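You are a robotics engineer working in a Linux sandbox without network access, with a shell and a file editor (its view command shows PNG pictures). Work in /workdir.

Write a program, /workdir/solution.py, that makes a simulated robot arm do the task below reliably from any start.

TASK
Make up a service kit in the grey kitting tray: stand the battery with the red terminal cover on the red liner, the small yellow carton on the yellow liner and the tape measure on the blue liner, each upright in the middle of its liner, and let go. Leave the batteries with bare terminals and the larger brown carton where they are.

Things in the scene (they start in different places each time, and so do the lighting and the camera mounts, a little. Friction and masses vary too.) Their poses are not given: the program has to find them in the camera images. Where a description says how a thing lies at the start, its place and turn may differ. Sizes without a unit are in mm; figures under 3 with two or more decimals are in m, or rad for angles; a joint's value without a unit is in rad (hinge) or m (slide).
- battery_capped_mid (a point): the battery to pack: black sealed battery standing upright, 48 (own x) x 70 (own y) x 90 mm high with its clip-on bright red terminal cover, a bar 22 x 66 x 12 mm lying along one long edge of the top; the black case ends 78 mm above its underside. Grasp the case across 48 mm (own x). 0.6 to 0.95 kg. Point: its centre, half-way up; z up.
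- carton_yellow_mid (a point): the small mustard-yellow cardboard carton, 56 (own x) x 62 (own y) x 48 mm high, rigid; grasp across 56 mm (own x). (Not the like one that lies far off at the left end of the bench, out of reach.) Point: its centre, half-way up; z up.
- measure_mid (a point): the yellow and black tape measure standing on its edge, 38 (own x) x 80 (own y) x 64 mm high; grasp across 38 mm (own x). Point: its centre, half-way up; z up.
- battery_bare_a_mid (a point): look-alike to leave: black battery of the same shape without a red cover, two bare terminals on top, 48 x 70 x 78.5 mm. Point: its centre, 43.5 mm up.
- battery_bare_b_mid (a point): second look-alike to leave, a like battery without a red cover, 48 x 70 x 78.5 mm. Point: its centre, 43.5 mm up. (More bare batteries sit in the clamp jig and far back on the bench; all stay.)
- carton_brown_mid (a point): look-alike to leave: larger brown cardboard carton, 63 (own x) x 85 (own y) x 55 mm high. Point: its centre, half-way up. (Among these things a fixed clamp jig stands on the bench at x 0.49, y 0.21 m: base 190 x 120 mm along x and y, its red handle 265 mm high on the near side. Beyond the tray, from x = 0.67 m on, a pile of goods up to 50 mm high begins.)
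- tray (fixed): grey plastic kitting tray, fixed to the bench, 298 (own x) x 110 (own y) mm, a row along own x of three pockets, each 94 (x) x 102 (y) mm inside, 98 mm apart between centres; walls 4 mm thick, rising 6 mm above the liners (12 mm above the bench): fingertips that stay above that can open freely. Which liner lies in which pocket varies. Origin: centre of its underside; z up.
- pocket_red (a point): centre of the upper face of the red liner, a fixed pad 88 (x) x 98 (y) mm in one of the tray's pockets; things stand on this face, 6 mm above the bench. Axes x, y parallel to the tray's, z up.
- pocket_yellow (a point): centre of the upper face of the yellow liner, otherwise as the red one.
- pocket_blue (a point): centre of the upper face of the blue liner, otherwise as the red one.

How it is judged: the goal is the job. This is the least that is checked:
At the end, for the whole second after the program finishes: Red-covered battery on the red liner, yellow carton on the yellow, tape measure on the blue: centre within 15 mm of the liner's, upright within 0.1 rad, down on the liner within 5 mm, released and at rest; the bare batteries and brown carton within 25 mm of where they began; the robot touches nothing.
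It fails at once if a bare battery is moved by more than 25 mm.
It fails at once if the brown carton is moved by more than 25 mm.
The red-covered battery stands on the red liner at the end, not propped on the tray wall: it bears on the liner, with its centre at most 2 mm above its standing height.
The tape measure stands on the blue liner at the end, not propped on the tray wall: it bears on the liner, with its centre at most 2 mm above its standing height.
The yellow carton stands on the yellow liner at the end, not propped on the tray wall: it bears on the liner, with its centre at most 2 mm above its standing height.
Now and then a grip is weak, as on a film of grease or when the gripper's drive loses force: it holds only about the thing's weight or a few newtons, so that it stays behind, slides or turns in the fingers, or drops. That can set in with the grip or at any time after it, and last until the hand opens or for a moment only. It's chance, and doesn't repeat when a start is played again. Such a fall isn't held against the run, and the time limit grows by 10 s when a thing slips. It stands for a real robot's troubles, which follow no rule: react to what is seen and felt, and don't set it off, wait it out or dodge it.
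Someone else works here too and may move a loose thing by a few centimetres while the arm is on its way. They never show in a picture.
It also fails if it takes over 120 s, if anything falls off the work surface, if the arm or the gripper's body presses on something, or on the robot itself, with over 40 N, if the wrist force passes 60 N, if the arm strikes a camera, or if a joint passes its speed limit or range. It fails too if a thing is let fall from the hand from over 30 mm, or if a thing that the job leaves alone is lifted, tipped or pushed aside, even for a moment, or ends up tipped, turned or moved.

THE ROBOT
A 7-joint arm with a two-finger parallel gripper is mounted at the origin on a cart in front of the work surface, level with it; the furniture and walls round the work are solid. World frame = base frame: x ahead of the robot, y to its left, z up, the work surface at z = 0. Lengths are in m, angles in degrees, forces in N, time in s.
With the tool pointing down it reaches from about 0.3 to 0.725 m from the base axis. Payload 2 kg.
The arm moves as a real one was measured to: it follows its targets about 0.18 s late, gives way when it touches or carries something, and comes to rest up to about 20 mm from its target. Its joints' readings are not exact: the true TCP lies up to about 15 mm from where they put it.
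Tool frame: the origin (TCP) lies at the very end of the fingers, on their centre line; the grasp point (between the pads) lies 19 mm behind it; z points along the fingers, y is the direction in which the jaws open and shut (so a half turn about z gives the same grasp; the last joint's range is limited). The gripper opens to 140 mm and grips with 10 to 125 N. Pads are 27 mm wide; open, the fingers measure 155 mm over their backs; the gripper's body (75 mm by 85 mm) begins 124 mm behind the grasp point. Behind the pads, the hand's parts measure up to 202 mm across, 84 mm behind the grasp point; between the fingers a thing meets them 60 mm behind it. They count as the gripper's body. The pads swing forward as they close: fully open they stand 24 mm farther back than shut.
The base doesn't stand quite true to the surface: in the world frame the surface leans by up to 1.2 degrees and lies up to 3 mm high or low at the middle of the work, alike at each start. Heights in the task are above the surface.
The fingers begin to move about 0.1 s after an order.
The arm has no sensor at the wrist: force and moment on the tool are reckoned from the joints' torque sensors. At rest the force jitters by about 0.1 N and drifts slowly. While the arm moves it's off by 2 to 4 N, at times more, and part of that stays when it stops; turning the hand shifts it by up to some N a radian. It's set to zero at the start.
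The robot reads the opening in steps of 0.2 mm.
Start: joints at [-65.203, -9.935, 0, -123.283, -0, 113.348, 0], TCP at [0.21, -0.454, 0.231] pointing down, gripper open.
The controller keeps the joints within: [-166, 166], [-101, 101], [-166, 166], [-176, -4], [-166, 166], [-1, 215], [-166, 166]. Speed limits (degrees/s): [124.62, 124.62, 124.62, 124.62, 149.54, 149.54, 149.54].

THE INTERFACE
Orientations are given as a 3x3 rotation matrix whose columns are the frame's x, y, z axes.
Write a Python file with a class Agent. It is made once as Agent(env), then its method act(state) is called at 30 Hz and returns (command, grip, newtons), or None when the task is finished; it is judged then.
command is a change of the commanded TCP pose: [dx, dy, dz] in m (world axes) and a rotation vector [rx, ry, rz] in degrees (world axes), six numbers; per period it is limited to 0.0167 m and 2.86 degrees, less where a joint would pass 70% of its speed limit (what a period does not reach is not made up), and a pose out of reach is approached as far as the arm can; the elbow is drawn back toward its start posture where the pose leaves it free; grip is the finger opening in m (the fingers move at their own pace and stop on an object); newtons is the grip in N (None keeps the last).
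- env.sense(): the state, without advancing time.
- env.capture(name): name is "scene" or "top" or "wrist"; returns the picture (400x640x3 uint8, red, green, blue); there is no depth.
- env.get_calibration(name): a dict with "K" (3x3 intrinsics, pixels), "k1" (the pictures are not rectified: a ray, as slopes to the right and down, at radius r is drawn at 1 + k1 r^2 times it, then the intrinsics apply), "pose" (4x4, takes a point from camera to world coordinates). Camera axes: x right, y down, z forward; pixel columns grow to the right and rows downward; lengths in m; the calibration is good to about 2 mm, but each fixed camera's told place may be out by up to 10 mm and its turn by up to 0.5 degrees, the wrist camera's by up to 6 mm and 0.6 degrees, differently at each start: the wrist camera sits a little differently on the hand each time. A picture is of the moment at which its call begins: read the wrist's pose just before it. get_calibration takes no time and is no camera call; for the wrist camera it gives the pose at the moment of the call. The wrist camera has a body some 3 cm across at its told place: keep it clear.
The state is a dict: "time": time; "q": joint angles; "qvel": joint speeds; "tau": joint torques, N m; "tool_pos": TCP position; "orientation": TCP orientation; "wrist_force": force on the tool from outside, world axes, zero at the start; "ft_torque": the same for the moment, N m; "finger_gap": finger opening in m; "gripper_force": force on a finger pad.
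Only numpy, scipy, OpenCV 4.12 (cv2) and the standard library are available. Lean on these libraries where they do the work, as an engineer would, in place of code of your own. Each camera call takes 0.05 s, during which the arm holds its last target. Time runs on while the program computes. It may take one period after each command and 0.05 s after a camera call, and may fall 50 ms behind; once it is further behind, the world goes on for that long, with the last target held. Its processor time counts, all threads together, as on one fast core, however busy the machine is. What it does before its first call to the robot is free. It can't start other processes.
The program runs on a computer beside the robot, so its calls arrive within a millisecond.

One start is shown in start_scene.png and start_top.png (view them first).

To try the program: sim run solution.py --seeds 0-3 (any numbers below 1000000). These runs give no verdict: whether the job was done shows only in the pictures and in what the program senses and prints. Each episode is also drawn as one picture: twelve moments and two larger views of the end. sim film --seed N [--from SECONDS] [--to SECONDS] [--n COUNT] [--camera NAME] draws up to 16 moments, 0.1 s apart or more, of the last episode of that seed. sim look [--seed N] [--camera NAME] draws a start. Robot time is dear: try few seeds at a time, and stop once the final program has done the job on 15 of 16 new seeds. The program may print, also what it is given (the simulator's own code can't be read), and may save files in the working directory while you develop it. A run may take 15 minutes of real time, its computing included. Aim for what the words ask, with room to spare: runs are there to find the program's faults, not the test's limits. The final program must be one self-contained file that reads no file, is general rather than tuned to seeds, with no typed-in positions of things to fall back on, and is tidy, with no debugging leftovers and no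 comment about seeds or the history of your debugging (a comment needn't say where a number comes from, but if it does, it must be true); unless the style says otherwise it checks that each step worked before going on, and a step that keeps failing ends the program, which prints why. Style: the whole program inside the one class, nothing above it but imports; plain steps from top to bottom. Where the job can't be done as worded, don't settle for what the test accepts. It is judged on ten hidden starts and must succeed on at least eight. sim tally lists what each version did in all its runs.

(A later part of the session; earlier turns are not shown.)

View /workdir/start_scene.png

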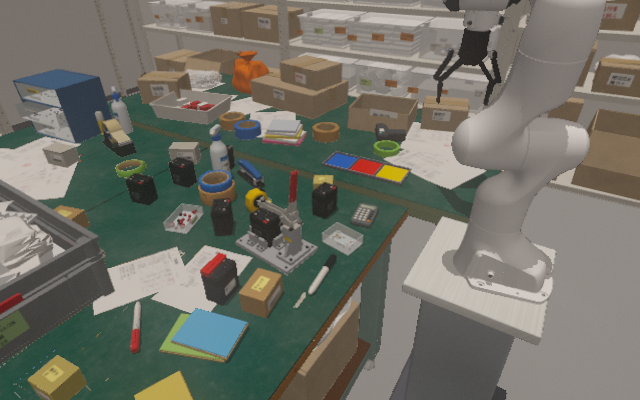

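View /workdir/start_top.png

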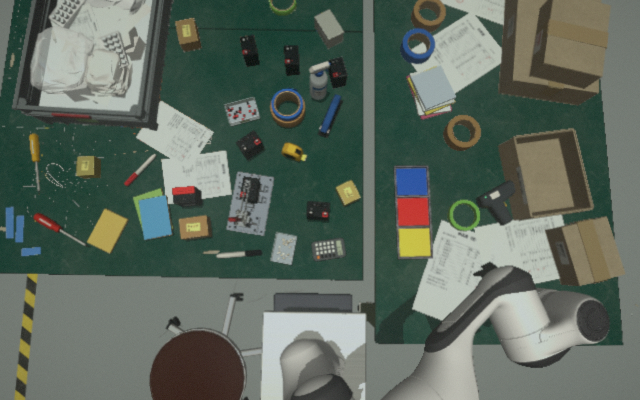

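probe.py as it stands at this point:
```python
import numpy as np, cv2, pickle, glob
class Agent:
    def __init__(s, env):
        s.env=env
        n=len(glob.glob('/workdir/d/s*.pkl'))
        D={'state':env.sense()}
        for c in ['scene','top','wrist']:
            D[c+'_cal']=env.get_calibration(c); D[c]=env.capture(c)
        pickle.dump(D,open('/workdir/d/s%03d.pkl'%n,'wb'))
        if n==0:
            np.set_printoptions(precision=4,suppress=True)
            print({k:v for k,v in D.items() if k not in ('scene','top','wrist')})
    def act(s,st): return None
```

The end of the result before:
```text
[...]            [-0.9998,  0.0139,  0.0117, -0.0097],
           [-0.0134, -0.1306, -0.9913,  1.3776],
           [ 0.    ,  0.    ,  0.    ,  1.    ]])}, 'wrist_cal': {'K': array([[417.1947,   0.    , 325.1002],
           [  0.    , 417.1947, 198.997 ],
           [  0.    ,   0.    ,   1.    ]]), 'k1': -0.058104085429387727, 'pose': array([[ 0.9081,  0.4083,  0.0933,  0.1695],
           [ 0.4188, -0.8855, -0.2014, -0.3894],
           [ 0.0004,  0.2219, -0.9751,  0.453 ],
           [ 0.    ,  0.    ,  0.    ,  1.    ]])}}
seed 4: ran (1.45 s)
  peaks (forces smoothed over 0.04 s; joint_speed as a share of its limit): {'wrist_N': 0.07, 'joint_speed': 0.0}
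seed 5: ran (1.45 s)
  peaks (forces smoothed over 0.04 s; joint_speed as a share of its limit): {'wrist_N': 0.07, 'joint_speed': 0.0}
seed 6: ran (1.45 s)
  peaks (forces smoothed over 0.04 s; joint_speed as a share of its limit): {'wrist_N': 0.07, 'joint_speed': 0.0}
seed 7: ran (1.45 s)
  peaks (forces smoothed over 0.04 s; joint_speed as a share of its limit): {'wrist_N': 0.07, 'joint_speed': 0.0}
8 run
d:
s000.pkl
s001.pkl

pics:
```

```bash
cd /workdir; for s in 0 1 2 3 4 5; do sim look --seed $s --camera top; done; sim look --seed 1; sim look --seed 1 --camera wrist; ls pics; sim tally
```

```text
picture: /workdir/pics/look_1.png
picture: /workdir/pics/look_2.png
picture: /workdir/pics/look_3.png
picture: /workdir/pics/look_4.png
picture: /workdir/pics/look_5.png
picture: /workdir/pics/look_6.png
picture: /workdir/pics/look_7.png
picture: /workdir/pics/look_8.png
look_1.png
look_2.png
look_3.png
look_4.png
look_5.png
look_6.png
look_7.png
look_8.png
version 1, probe.py: 8 runs, on seeds 0-7; peak wrist force 0 N, highest fall 0 mm, largest shift of a thing to be left alone 0 mm
The program as it stands hasn't run.
```

```bash
cd /workdir; python3 -c "
import cv2,numpy as np
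I=[cv2.imread(f'pics/look_{i}.png') for i in range(1,9)]
print([i.shape for i in I])
cv2.imwrite('d/m.png',np.vstack([np.hstack(I[i:i+2]) for i in (0,2,4)]))
"
```

View /workdir/d/m.png

View /workdir/pics/look_8.png

```text
[(400, 640, 3), (400, 640, 3), (400, 640, 3), (400, 640, 3), (400, 640, 3), (400, 640, 3), (400, 640, 3), (400, 640, 3)]
```

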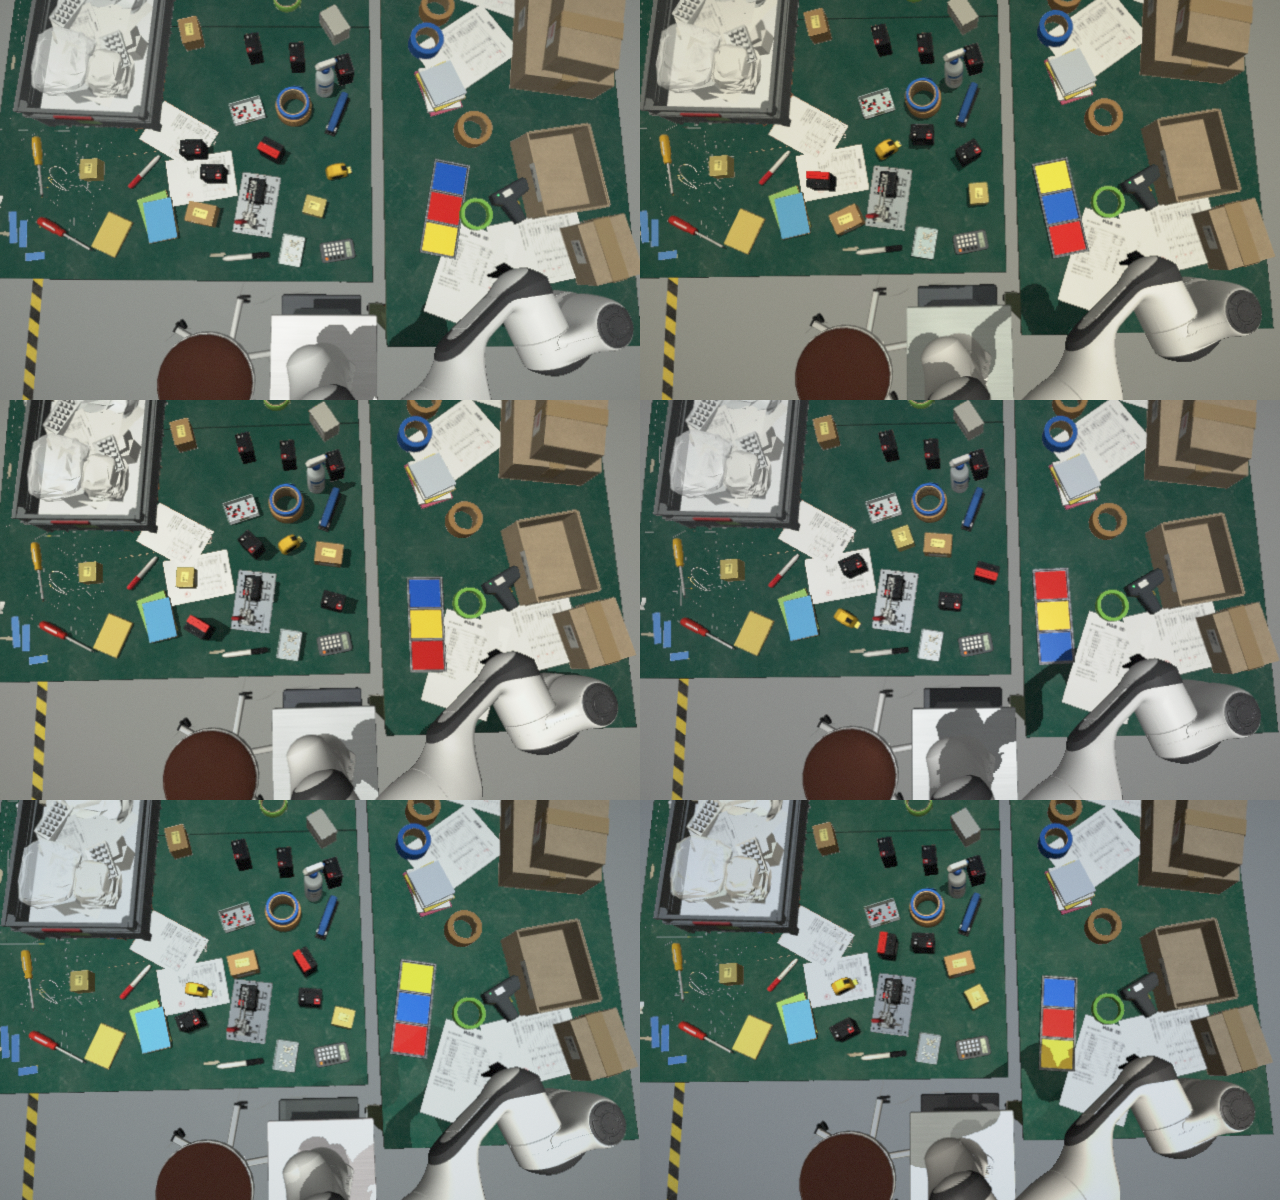

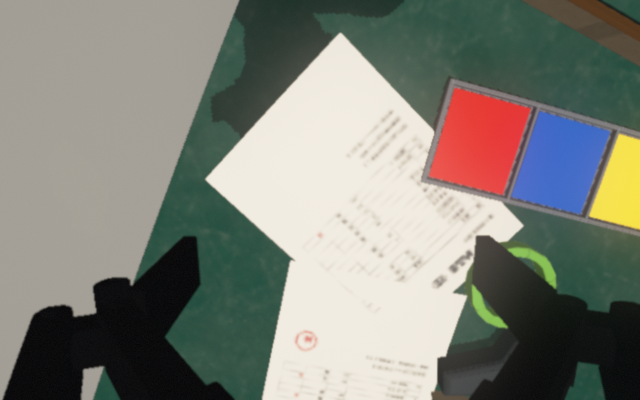

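```bash
cd /workdir; cat > ortho.py <<'E'
import cv2,numpy as np,pickle
def proj(cal,P):
    T=cal['pose'];p=(P-T[:3,3])@T[:3,:3];u=p[...,:2]/p[...,2:];u=u*(1+cal['k1']*(u**2).sum(-1,keepdims=True));K=cal['K']
    return u*K[0,0]+K[:2,2]
if __name__=='__main__':
  D=pickle.load(open('d/s000.pkl','rb'))
  xs=np.arange(1.0,0.2,-0.001);ys=np.arange(0.7,-0.6,-0.001)
  X,Y=np.meshgrid(xs,ys,indexing='ij');P=np.stack([X,Y,0*X+.02],-1)
  uv=proj(D['top_cal'],P).astype('f4');o=cv2.remap(D['top'][...,::-1].copy(),uv[...,0],uv[...,1],cv2.INTER_CUBIC)
  for x in np.arange(.2,1,.1):
    r=int((1-x)*1000);cv2.line(o,(0,r),(1300,r),(255,255,0),1);cv2.putText(o,'%.1f'%x,(0,r),0,.5,(0,255,255))
  for y in np.arange(-.6,.7,.1):
    c=int((.7-y)*1000);cv2.line(o,(c,0),(c,800),(255,255,0),1);cv2.putText(o,'%.1f'%y,(c,15),0,.5,(0,255,255))
  cv2.imwrite('d/o.png',o)
  cv2.imwrite('d/sc.png',cv2.resize(D['scene'][100:340,100:460,::-1],None,fx=3.5,fy=3.5,interpolation=cv2.INTER_CUBIC))
E
python3 ortho.py
```

View /workdir/d/o.png

View /workdir/d/sc.png

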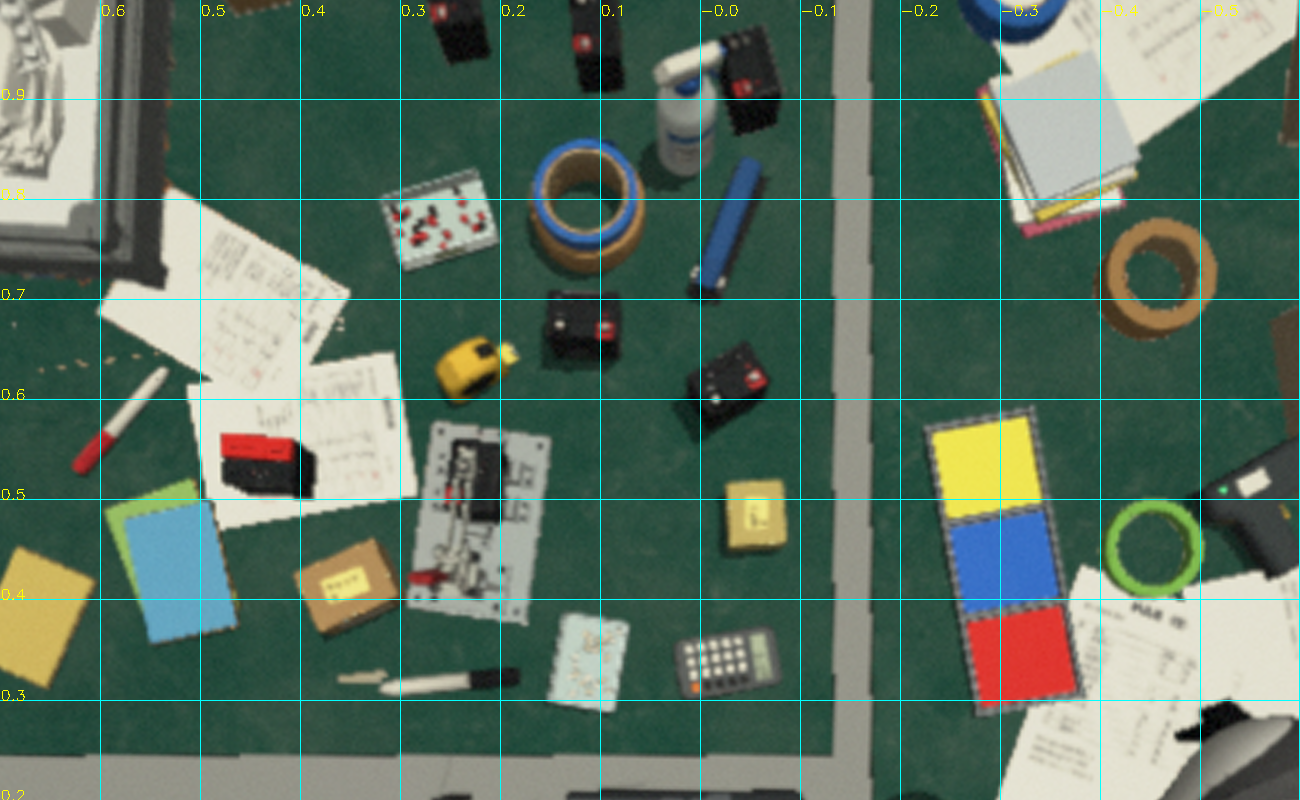

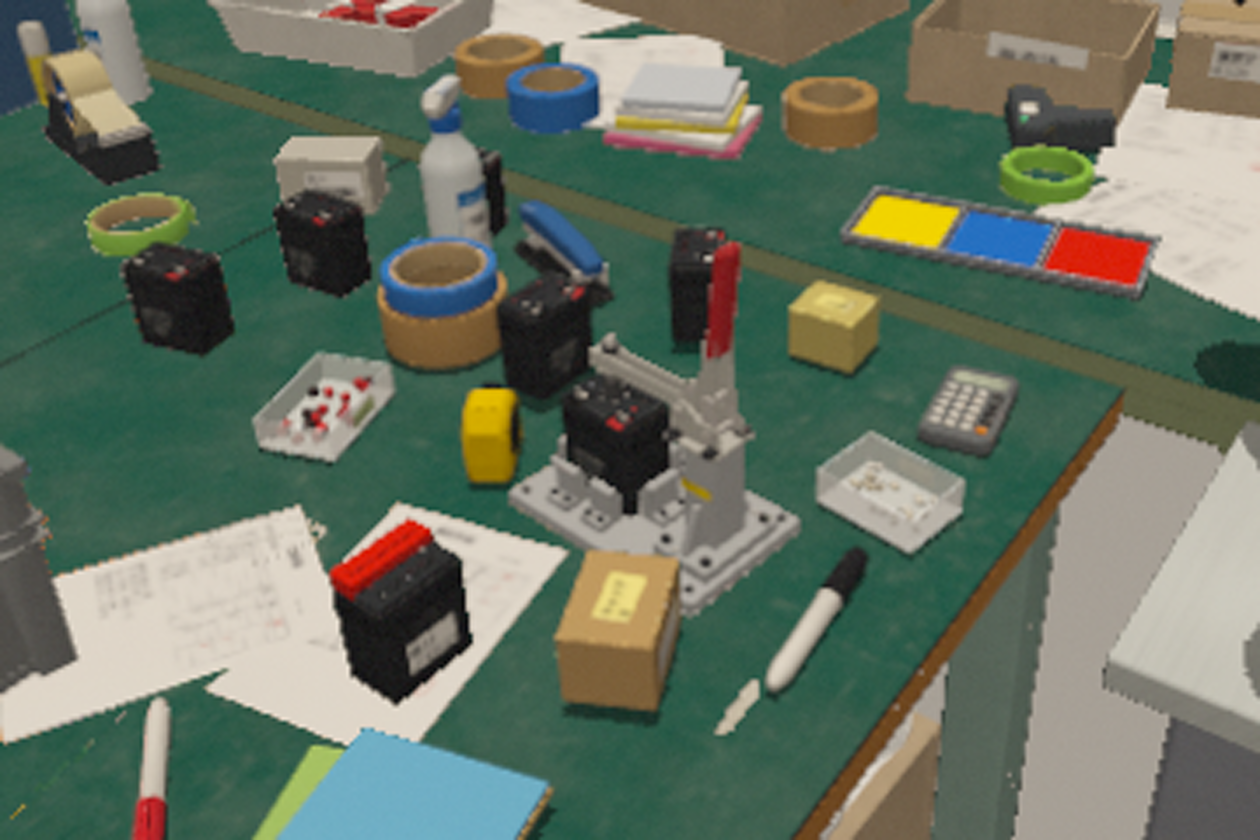

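```bash
cd /workdir; for s in $(seq 6 29); do sim look --seed $s --camera top >/dev/null; done; python3 -c "
import cv2,numpy as np
I=[cv2.resize(cv2.imread(f'pics/look_{i}.png')[90:290,130:480],None,fx=1.2,fy=1.2) for i in range(9,33)]
cv2.imwrite('d/m.png',np.vstack([np.hstack(I[i:i+4]) for i in range(0,24,4)]))
"
cat > probe.py <<'E'
import numpy as np, cv2, pickle
from scipy.spatial.transform import Rotation as Rot
class Agent:
    def __init__(s, env):
        s.env=env; s.st=env.sense(); s.p=s.st['tool_pos'].copy(); s.R=Rot.from_matrix(s.st['orientation']); s.g=.14
        s.D=[]; s.log=[]; s.gen=s.run()
    def act(s,st):
        s.st=st; s.log.append((s.p.copy(),s.R.as_matrix(),st)); return next(s.gen,None)
    def snap(s,c):
        s.D.append(dict(name=c,st=s.env.sense(),cal=s.env.get_calibration(c),img=s.env.capture(c)))
    def move(s,p,yaw,v=.3):
        R=Rot.from_euler('z',yaw,degrees=True)*Rot.from_euler('x',180,degrees=True)
        d=np.array(p)-s.p; r=(R*s.R.inv()).as_rotvec(degrees=True)
        n=int(30*max(np.linalg.norm(d)/v*1.5,np.linalg.norm(r)/70*1.5,.4))
        u=np.linspace(0,1,n+1);u=3*u*u-2*u**3
        for k in np.diff(u):
            s.p=s.p+d*k; s.R=Rot.from_rotvec(r*k,degrees=True)*s.R
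            yield np.r_[d*k,r*k],s.g,None
        for k in range(24):
            yield np.zeros(6),s.g,None
        print(np.round(s.st['time'],2),p,np.round((s.st['tool_pos']-s.p)*1e3,1),np.round((Rot.from_matrix(s.st['orientation'])*s.R.inv()).as_rotvec(degrees=True),2),np.round(s.st['wrist_force'],1),np.round(s.st['q']))
    def run(s):
        for c in ('top','scene','wrist'): s.snap(c)
        for p,y in [((.44,-.3,.2),0),((.44,-.3,.1),0),((.44,-.3,.1),-90),((.44,-.3,.1),60),((.5,-.03,.16),0),((.6,.0,.16),0),((.64,.12,.16),0),((.64,.24,.16),0),((.55,.41,.16),0),((.42,.4,.16),90),((.42,.4,.33),0),((.5,.22,.33),0),((.5,-.05,.33),0),((.44,-.3,.2),0)]:
            yield from s.move(p,y); s.snap('wrist'); s.snap('scene'); s.snap('top')
        for g in (.11,.09,.07,.056,.048,.038,0):
            s.g=g
            for k in range(20): yield np.zeros(6),s.g,None
            s.snap('wrist'); s.snap('scene')
        pickle.dump((s.D,s.log),open('/workdir/d/p1.pkl','wb'))
E
sim run probe.py --seeds 2
```

View /workdir/d/m.png

```text
seed 2: ran (38.68 s, 0.07 s of it while the program computed)
  peaks (forces smoothed over 0.04 s; joint_speed as a share of its limit): {'wrist_N': 2.62, 'joint_speed': 0.64}; upsets: ['battery_capped was moved 19 mm at 20.3 s']
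  printed:
    2.32 (0.44, -0.3, 0.2) [-7.   2.4 -2. ] [-0.04  0.67 -0.79] [-1.2  0.5 -0.4] [ -44.   -4.    9. -121.    0.  117.  -34.]
    3.73 (0.44, -0.3, 0.1) [-1.7  4.4 -5.1] [ 1.03  0.38 -0.67] [0.8 0.1 0.5] [ -41.    4.    6. -128.    0.  131.  -34.]
    6.58 (0.44, -0.3, 0.1) [-2.4  3.4 -5.3] [0.75 0.59 0.41] [-0.4 -0.9  0.7] [ -36.    4.    1. -128.    0.  131.   55.]
    10.73 (0.44, -0.3, 0.1) [-2.6  3.1 -5.3] [ 0.77  0.59 -0.89] [-1.5  1.2 -0.6] [ -36.    4.    2. -128.    0.  131.  -94.]
    13.08 (0.5, -0.03, 0.16) [ 2.5 -5.5 -5.8] [-0.68 -0.69  0.71] [ 0.2 -0.1 -0.4] [ -17.   -6.   13. -131.    1.  126.   -5.]
    14.53 (0.6, 0.0, 0.16) [ 1.3  1.  -4.9] [ 0.65 -0.85  0.23] [ 0.1  1.7 -1. ] [ -10.   10.   10. -111.   -1.  122.    1.]
    16.08 (0.64, 0.12, 0.16) [-0.5 -1.3 -3.4] [ 0.47 -0.78 -0.09] [-0.9  2.6  0.9] [  3.  19.   9. -99.  -3. 118.  12.]
    17.63 (0.64, 0.24, 0.16) [-0.9 -2.2 -3. ] [ 0.47 -0.67 -0.09] [-0.5  1.3 -1.4] [ 15.  24.   7. -90.  -3. 115.  22.]
    19.52 (0.55, 0.41, 0.16) [-0.6 -3.8 -2.8] [ 0.48 -0.55  0.08] [-0.3  2.6 -0.5] [ 31.  25.   7. -89.  -3. 114.  38.]
    22.37 (0.42, 0.4, 0.16) [ 3.4 -5.6 -3.9] [-1.24  0.27 -0.63] [-0.9  0.4  0.2] [  34.    8.    9. -113.   -2.  120.  -45.]
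    25.22 (0.42, 0.4, 0.33) [ 6.3 -5.9 -4.8] [-0.51 -1.35  0.62] [ 0.3  0.2 -0.5] [ 41.   3.   3. -95.  -1.  98.  43.]
    27.13 (0.5, 0.22, 0.33) [ 6.6 -4.1 -3.1] [-1.15 -0.36 -0.67] [-0.7 -1.  -0.5] [  31.   -2.   -7. -100.   -1.   98.   25.]
    29.42 (0.5, -0.05, 0.33) [-0.6 -0.5 -1.2] [ 0.04  0.68 -0.88] [0.5 0.3 0.5] [   9.  -10.  -14. -109.   -2.   98.   -3.]
    31.8 (0.44, -0.3, 0.2) [-7.6  0.2 -2.3] [-0.39  1.13 -0.55] [ 0.3  0.9 -0.6] [ -16.   -4.  -17. -121.   -2.  117.  -32.]
seed 2 drawn, picture: /workdir/pics/film_9_2.png
1 run
```

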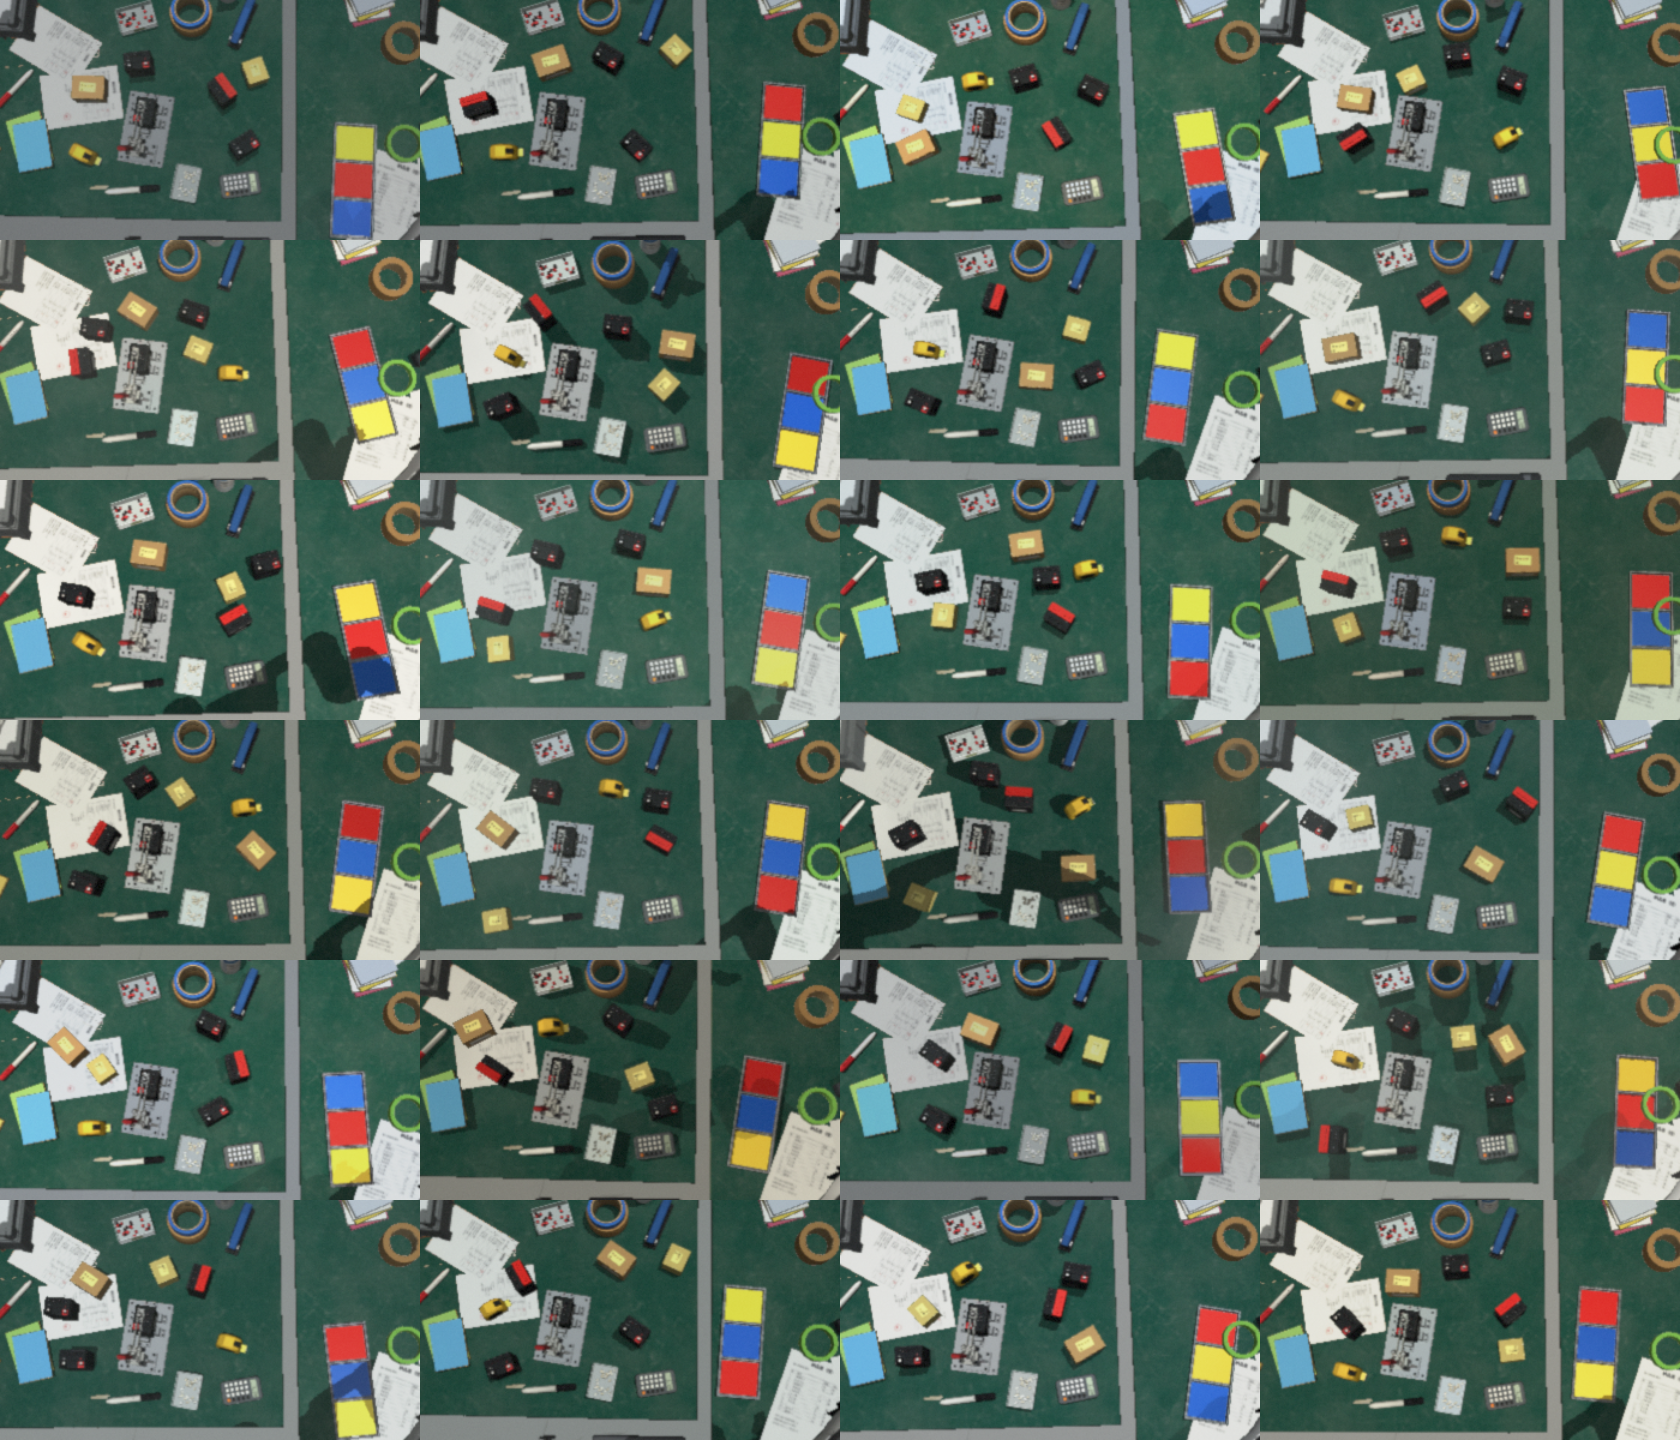

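```bash
cd /workdir; python3 -c "
import cv2,numpy as np,pickle
D,L=pickle.load(open('d/p1.pkl','rb'))
W=[d['img'][...,::-1] for d in D if d['name']=='wrist']
print(len(W))
cv2.imwrite('d/m.png',np.vstack([np.hstack(W[i:i+3]) for i in (1,4,7,10)]))
cv2.imwrite('d/m2.png',np.vstack([np.hstack(W[i:i+3]) for i in (13,16,19)]))
for d in D:
  if d['name']=='wrist':
    R=d['st']['orientation'];T=d['cal']['pose'];print(np.round(R.T@(T[:3,3]-d['st']['tool_pos']),5),np.round(R.T@T[:3,2],4),d['st']['finger_gap'])
"
```

View /workdir/d/m.png

View /workdir/d/m2.png

View /workdir/pics/film_9_2.png

```text
22
[-0.07438  0.00945 -0.22354] [ 2.262e-01 -2.000e-04  9.741e-01] 0.139932
[-0.07438  0.00945 -0.22355] [ 2.262e-01 -2.000e-04  9.741e-01] 0.139932
[-0.07438  0.00945 -0.22354] [ 2.262e-01 -2.000e-04  9.741e-01] 0.139932
[-0.07438  0.00945 -0.22354] [ 2.262e-01 -2.000e-04  9.741e-01] 0.139932
[-0.07438  0.00945 -0.22354] [ 2.262e-01 -2.000e-04  9.741e-01] 0.139932
[-0.07438  0.00945 -0.22354] [ 2.262e-01 -2.000e-04  9.741e-01] 0.139932
[-0.07438  0.00944 -0.22354] [ 2.262e-01 -2.000e-04  9.741e-01] 0.139932
[-0.07438  0.00945 -0.22354] [ 2.262e-01 -2.000e-04  9.741e-01] 0.139932
[-0.07438  0.00945 -0.22354] [ 2.262e-01 -2.000e-04  9.741e-01] 0.139932
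[-0.07438  0.00945 -0.22354] [ 2.262e-01 -2.000e-04  9.741e-01] 0.139932
[-0.07438  0.00945 -0.22355] [ 2.262e-01 -2.000e-04  9.741e-01] 0.139932
[-0.07438  0.00945 -0.22354] [ 2.262e-01 -2.000e-04  9.741e-01] 0.139932
[-0.07438  0.00945 -0.22355] [ 2.262e-01 -2.000e-04  9.741e-01] 0.139932
[-0.07438  0.00945 -0.22354] [ 2.262e-01 -2.000e-04  9.741e-01] 0.139932
[-0.07438  0.00945 -0.22354] [ 2.262e-01 -2.000e-04  9.741e-01] 0.139932
[-0.07438  0.00945 -0.22354] [ 2.262e-01 -2.000e-04  9.741e-01] 0.109917
[-0.07438  0.00945 -0.22355] [ 2.262e-01 -2.000e-04  9.741e-01] 0.090045
[-0.07438  0.00945 -0.22355] [ 2.262e-01 -2.000e-04  9.741e-01] 0.069966
[-0.07438  0.00945 -0.22355] [ 2.262e-01 -2.000e-04  9.741e-01] 0.056096999999999994
[-0.07438  0.00945 -0.22354] [ 2.262e-01 -2.000e-04  9.741e-01] 0.048024
[-0.07438  0.00945 -0.22355] [ 2.262e-01 -2.000e-04  9.741e-01] 0.038088
[-0.07438  0.00945 -0.22354] [ 2.262e-01 -2.000e-04  9.741e-01] 0.0
```

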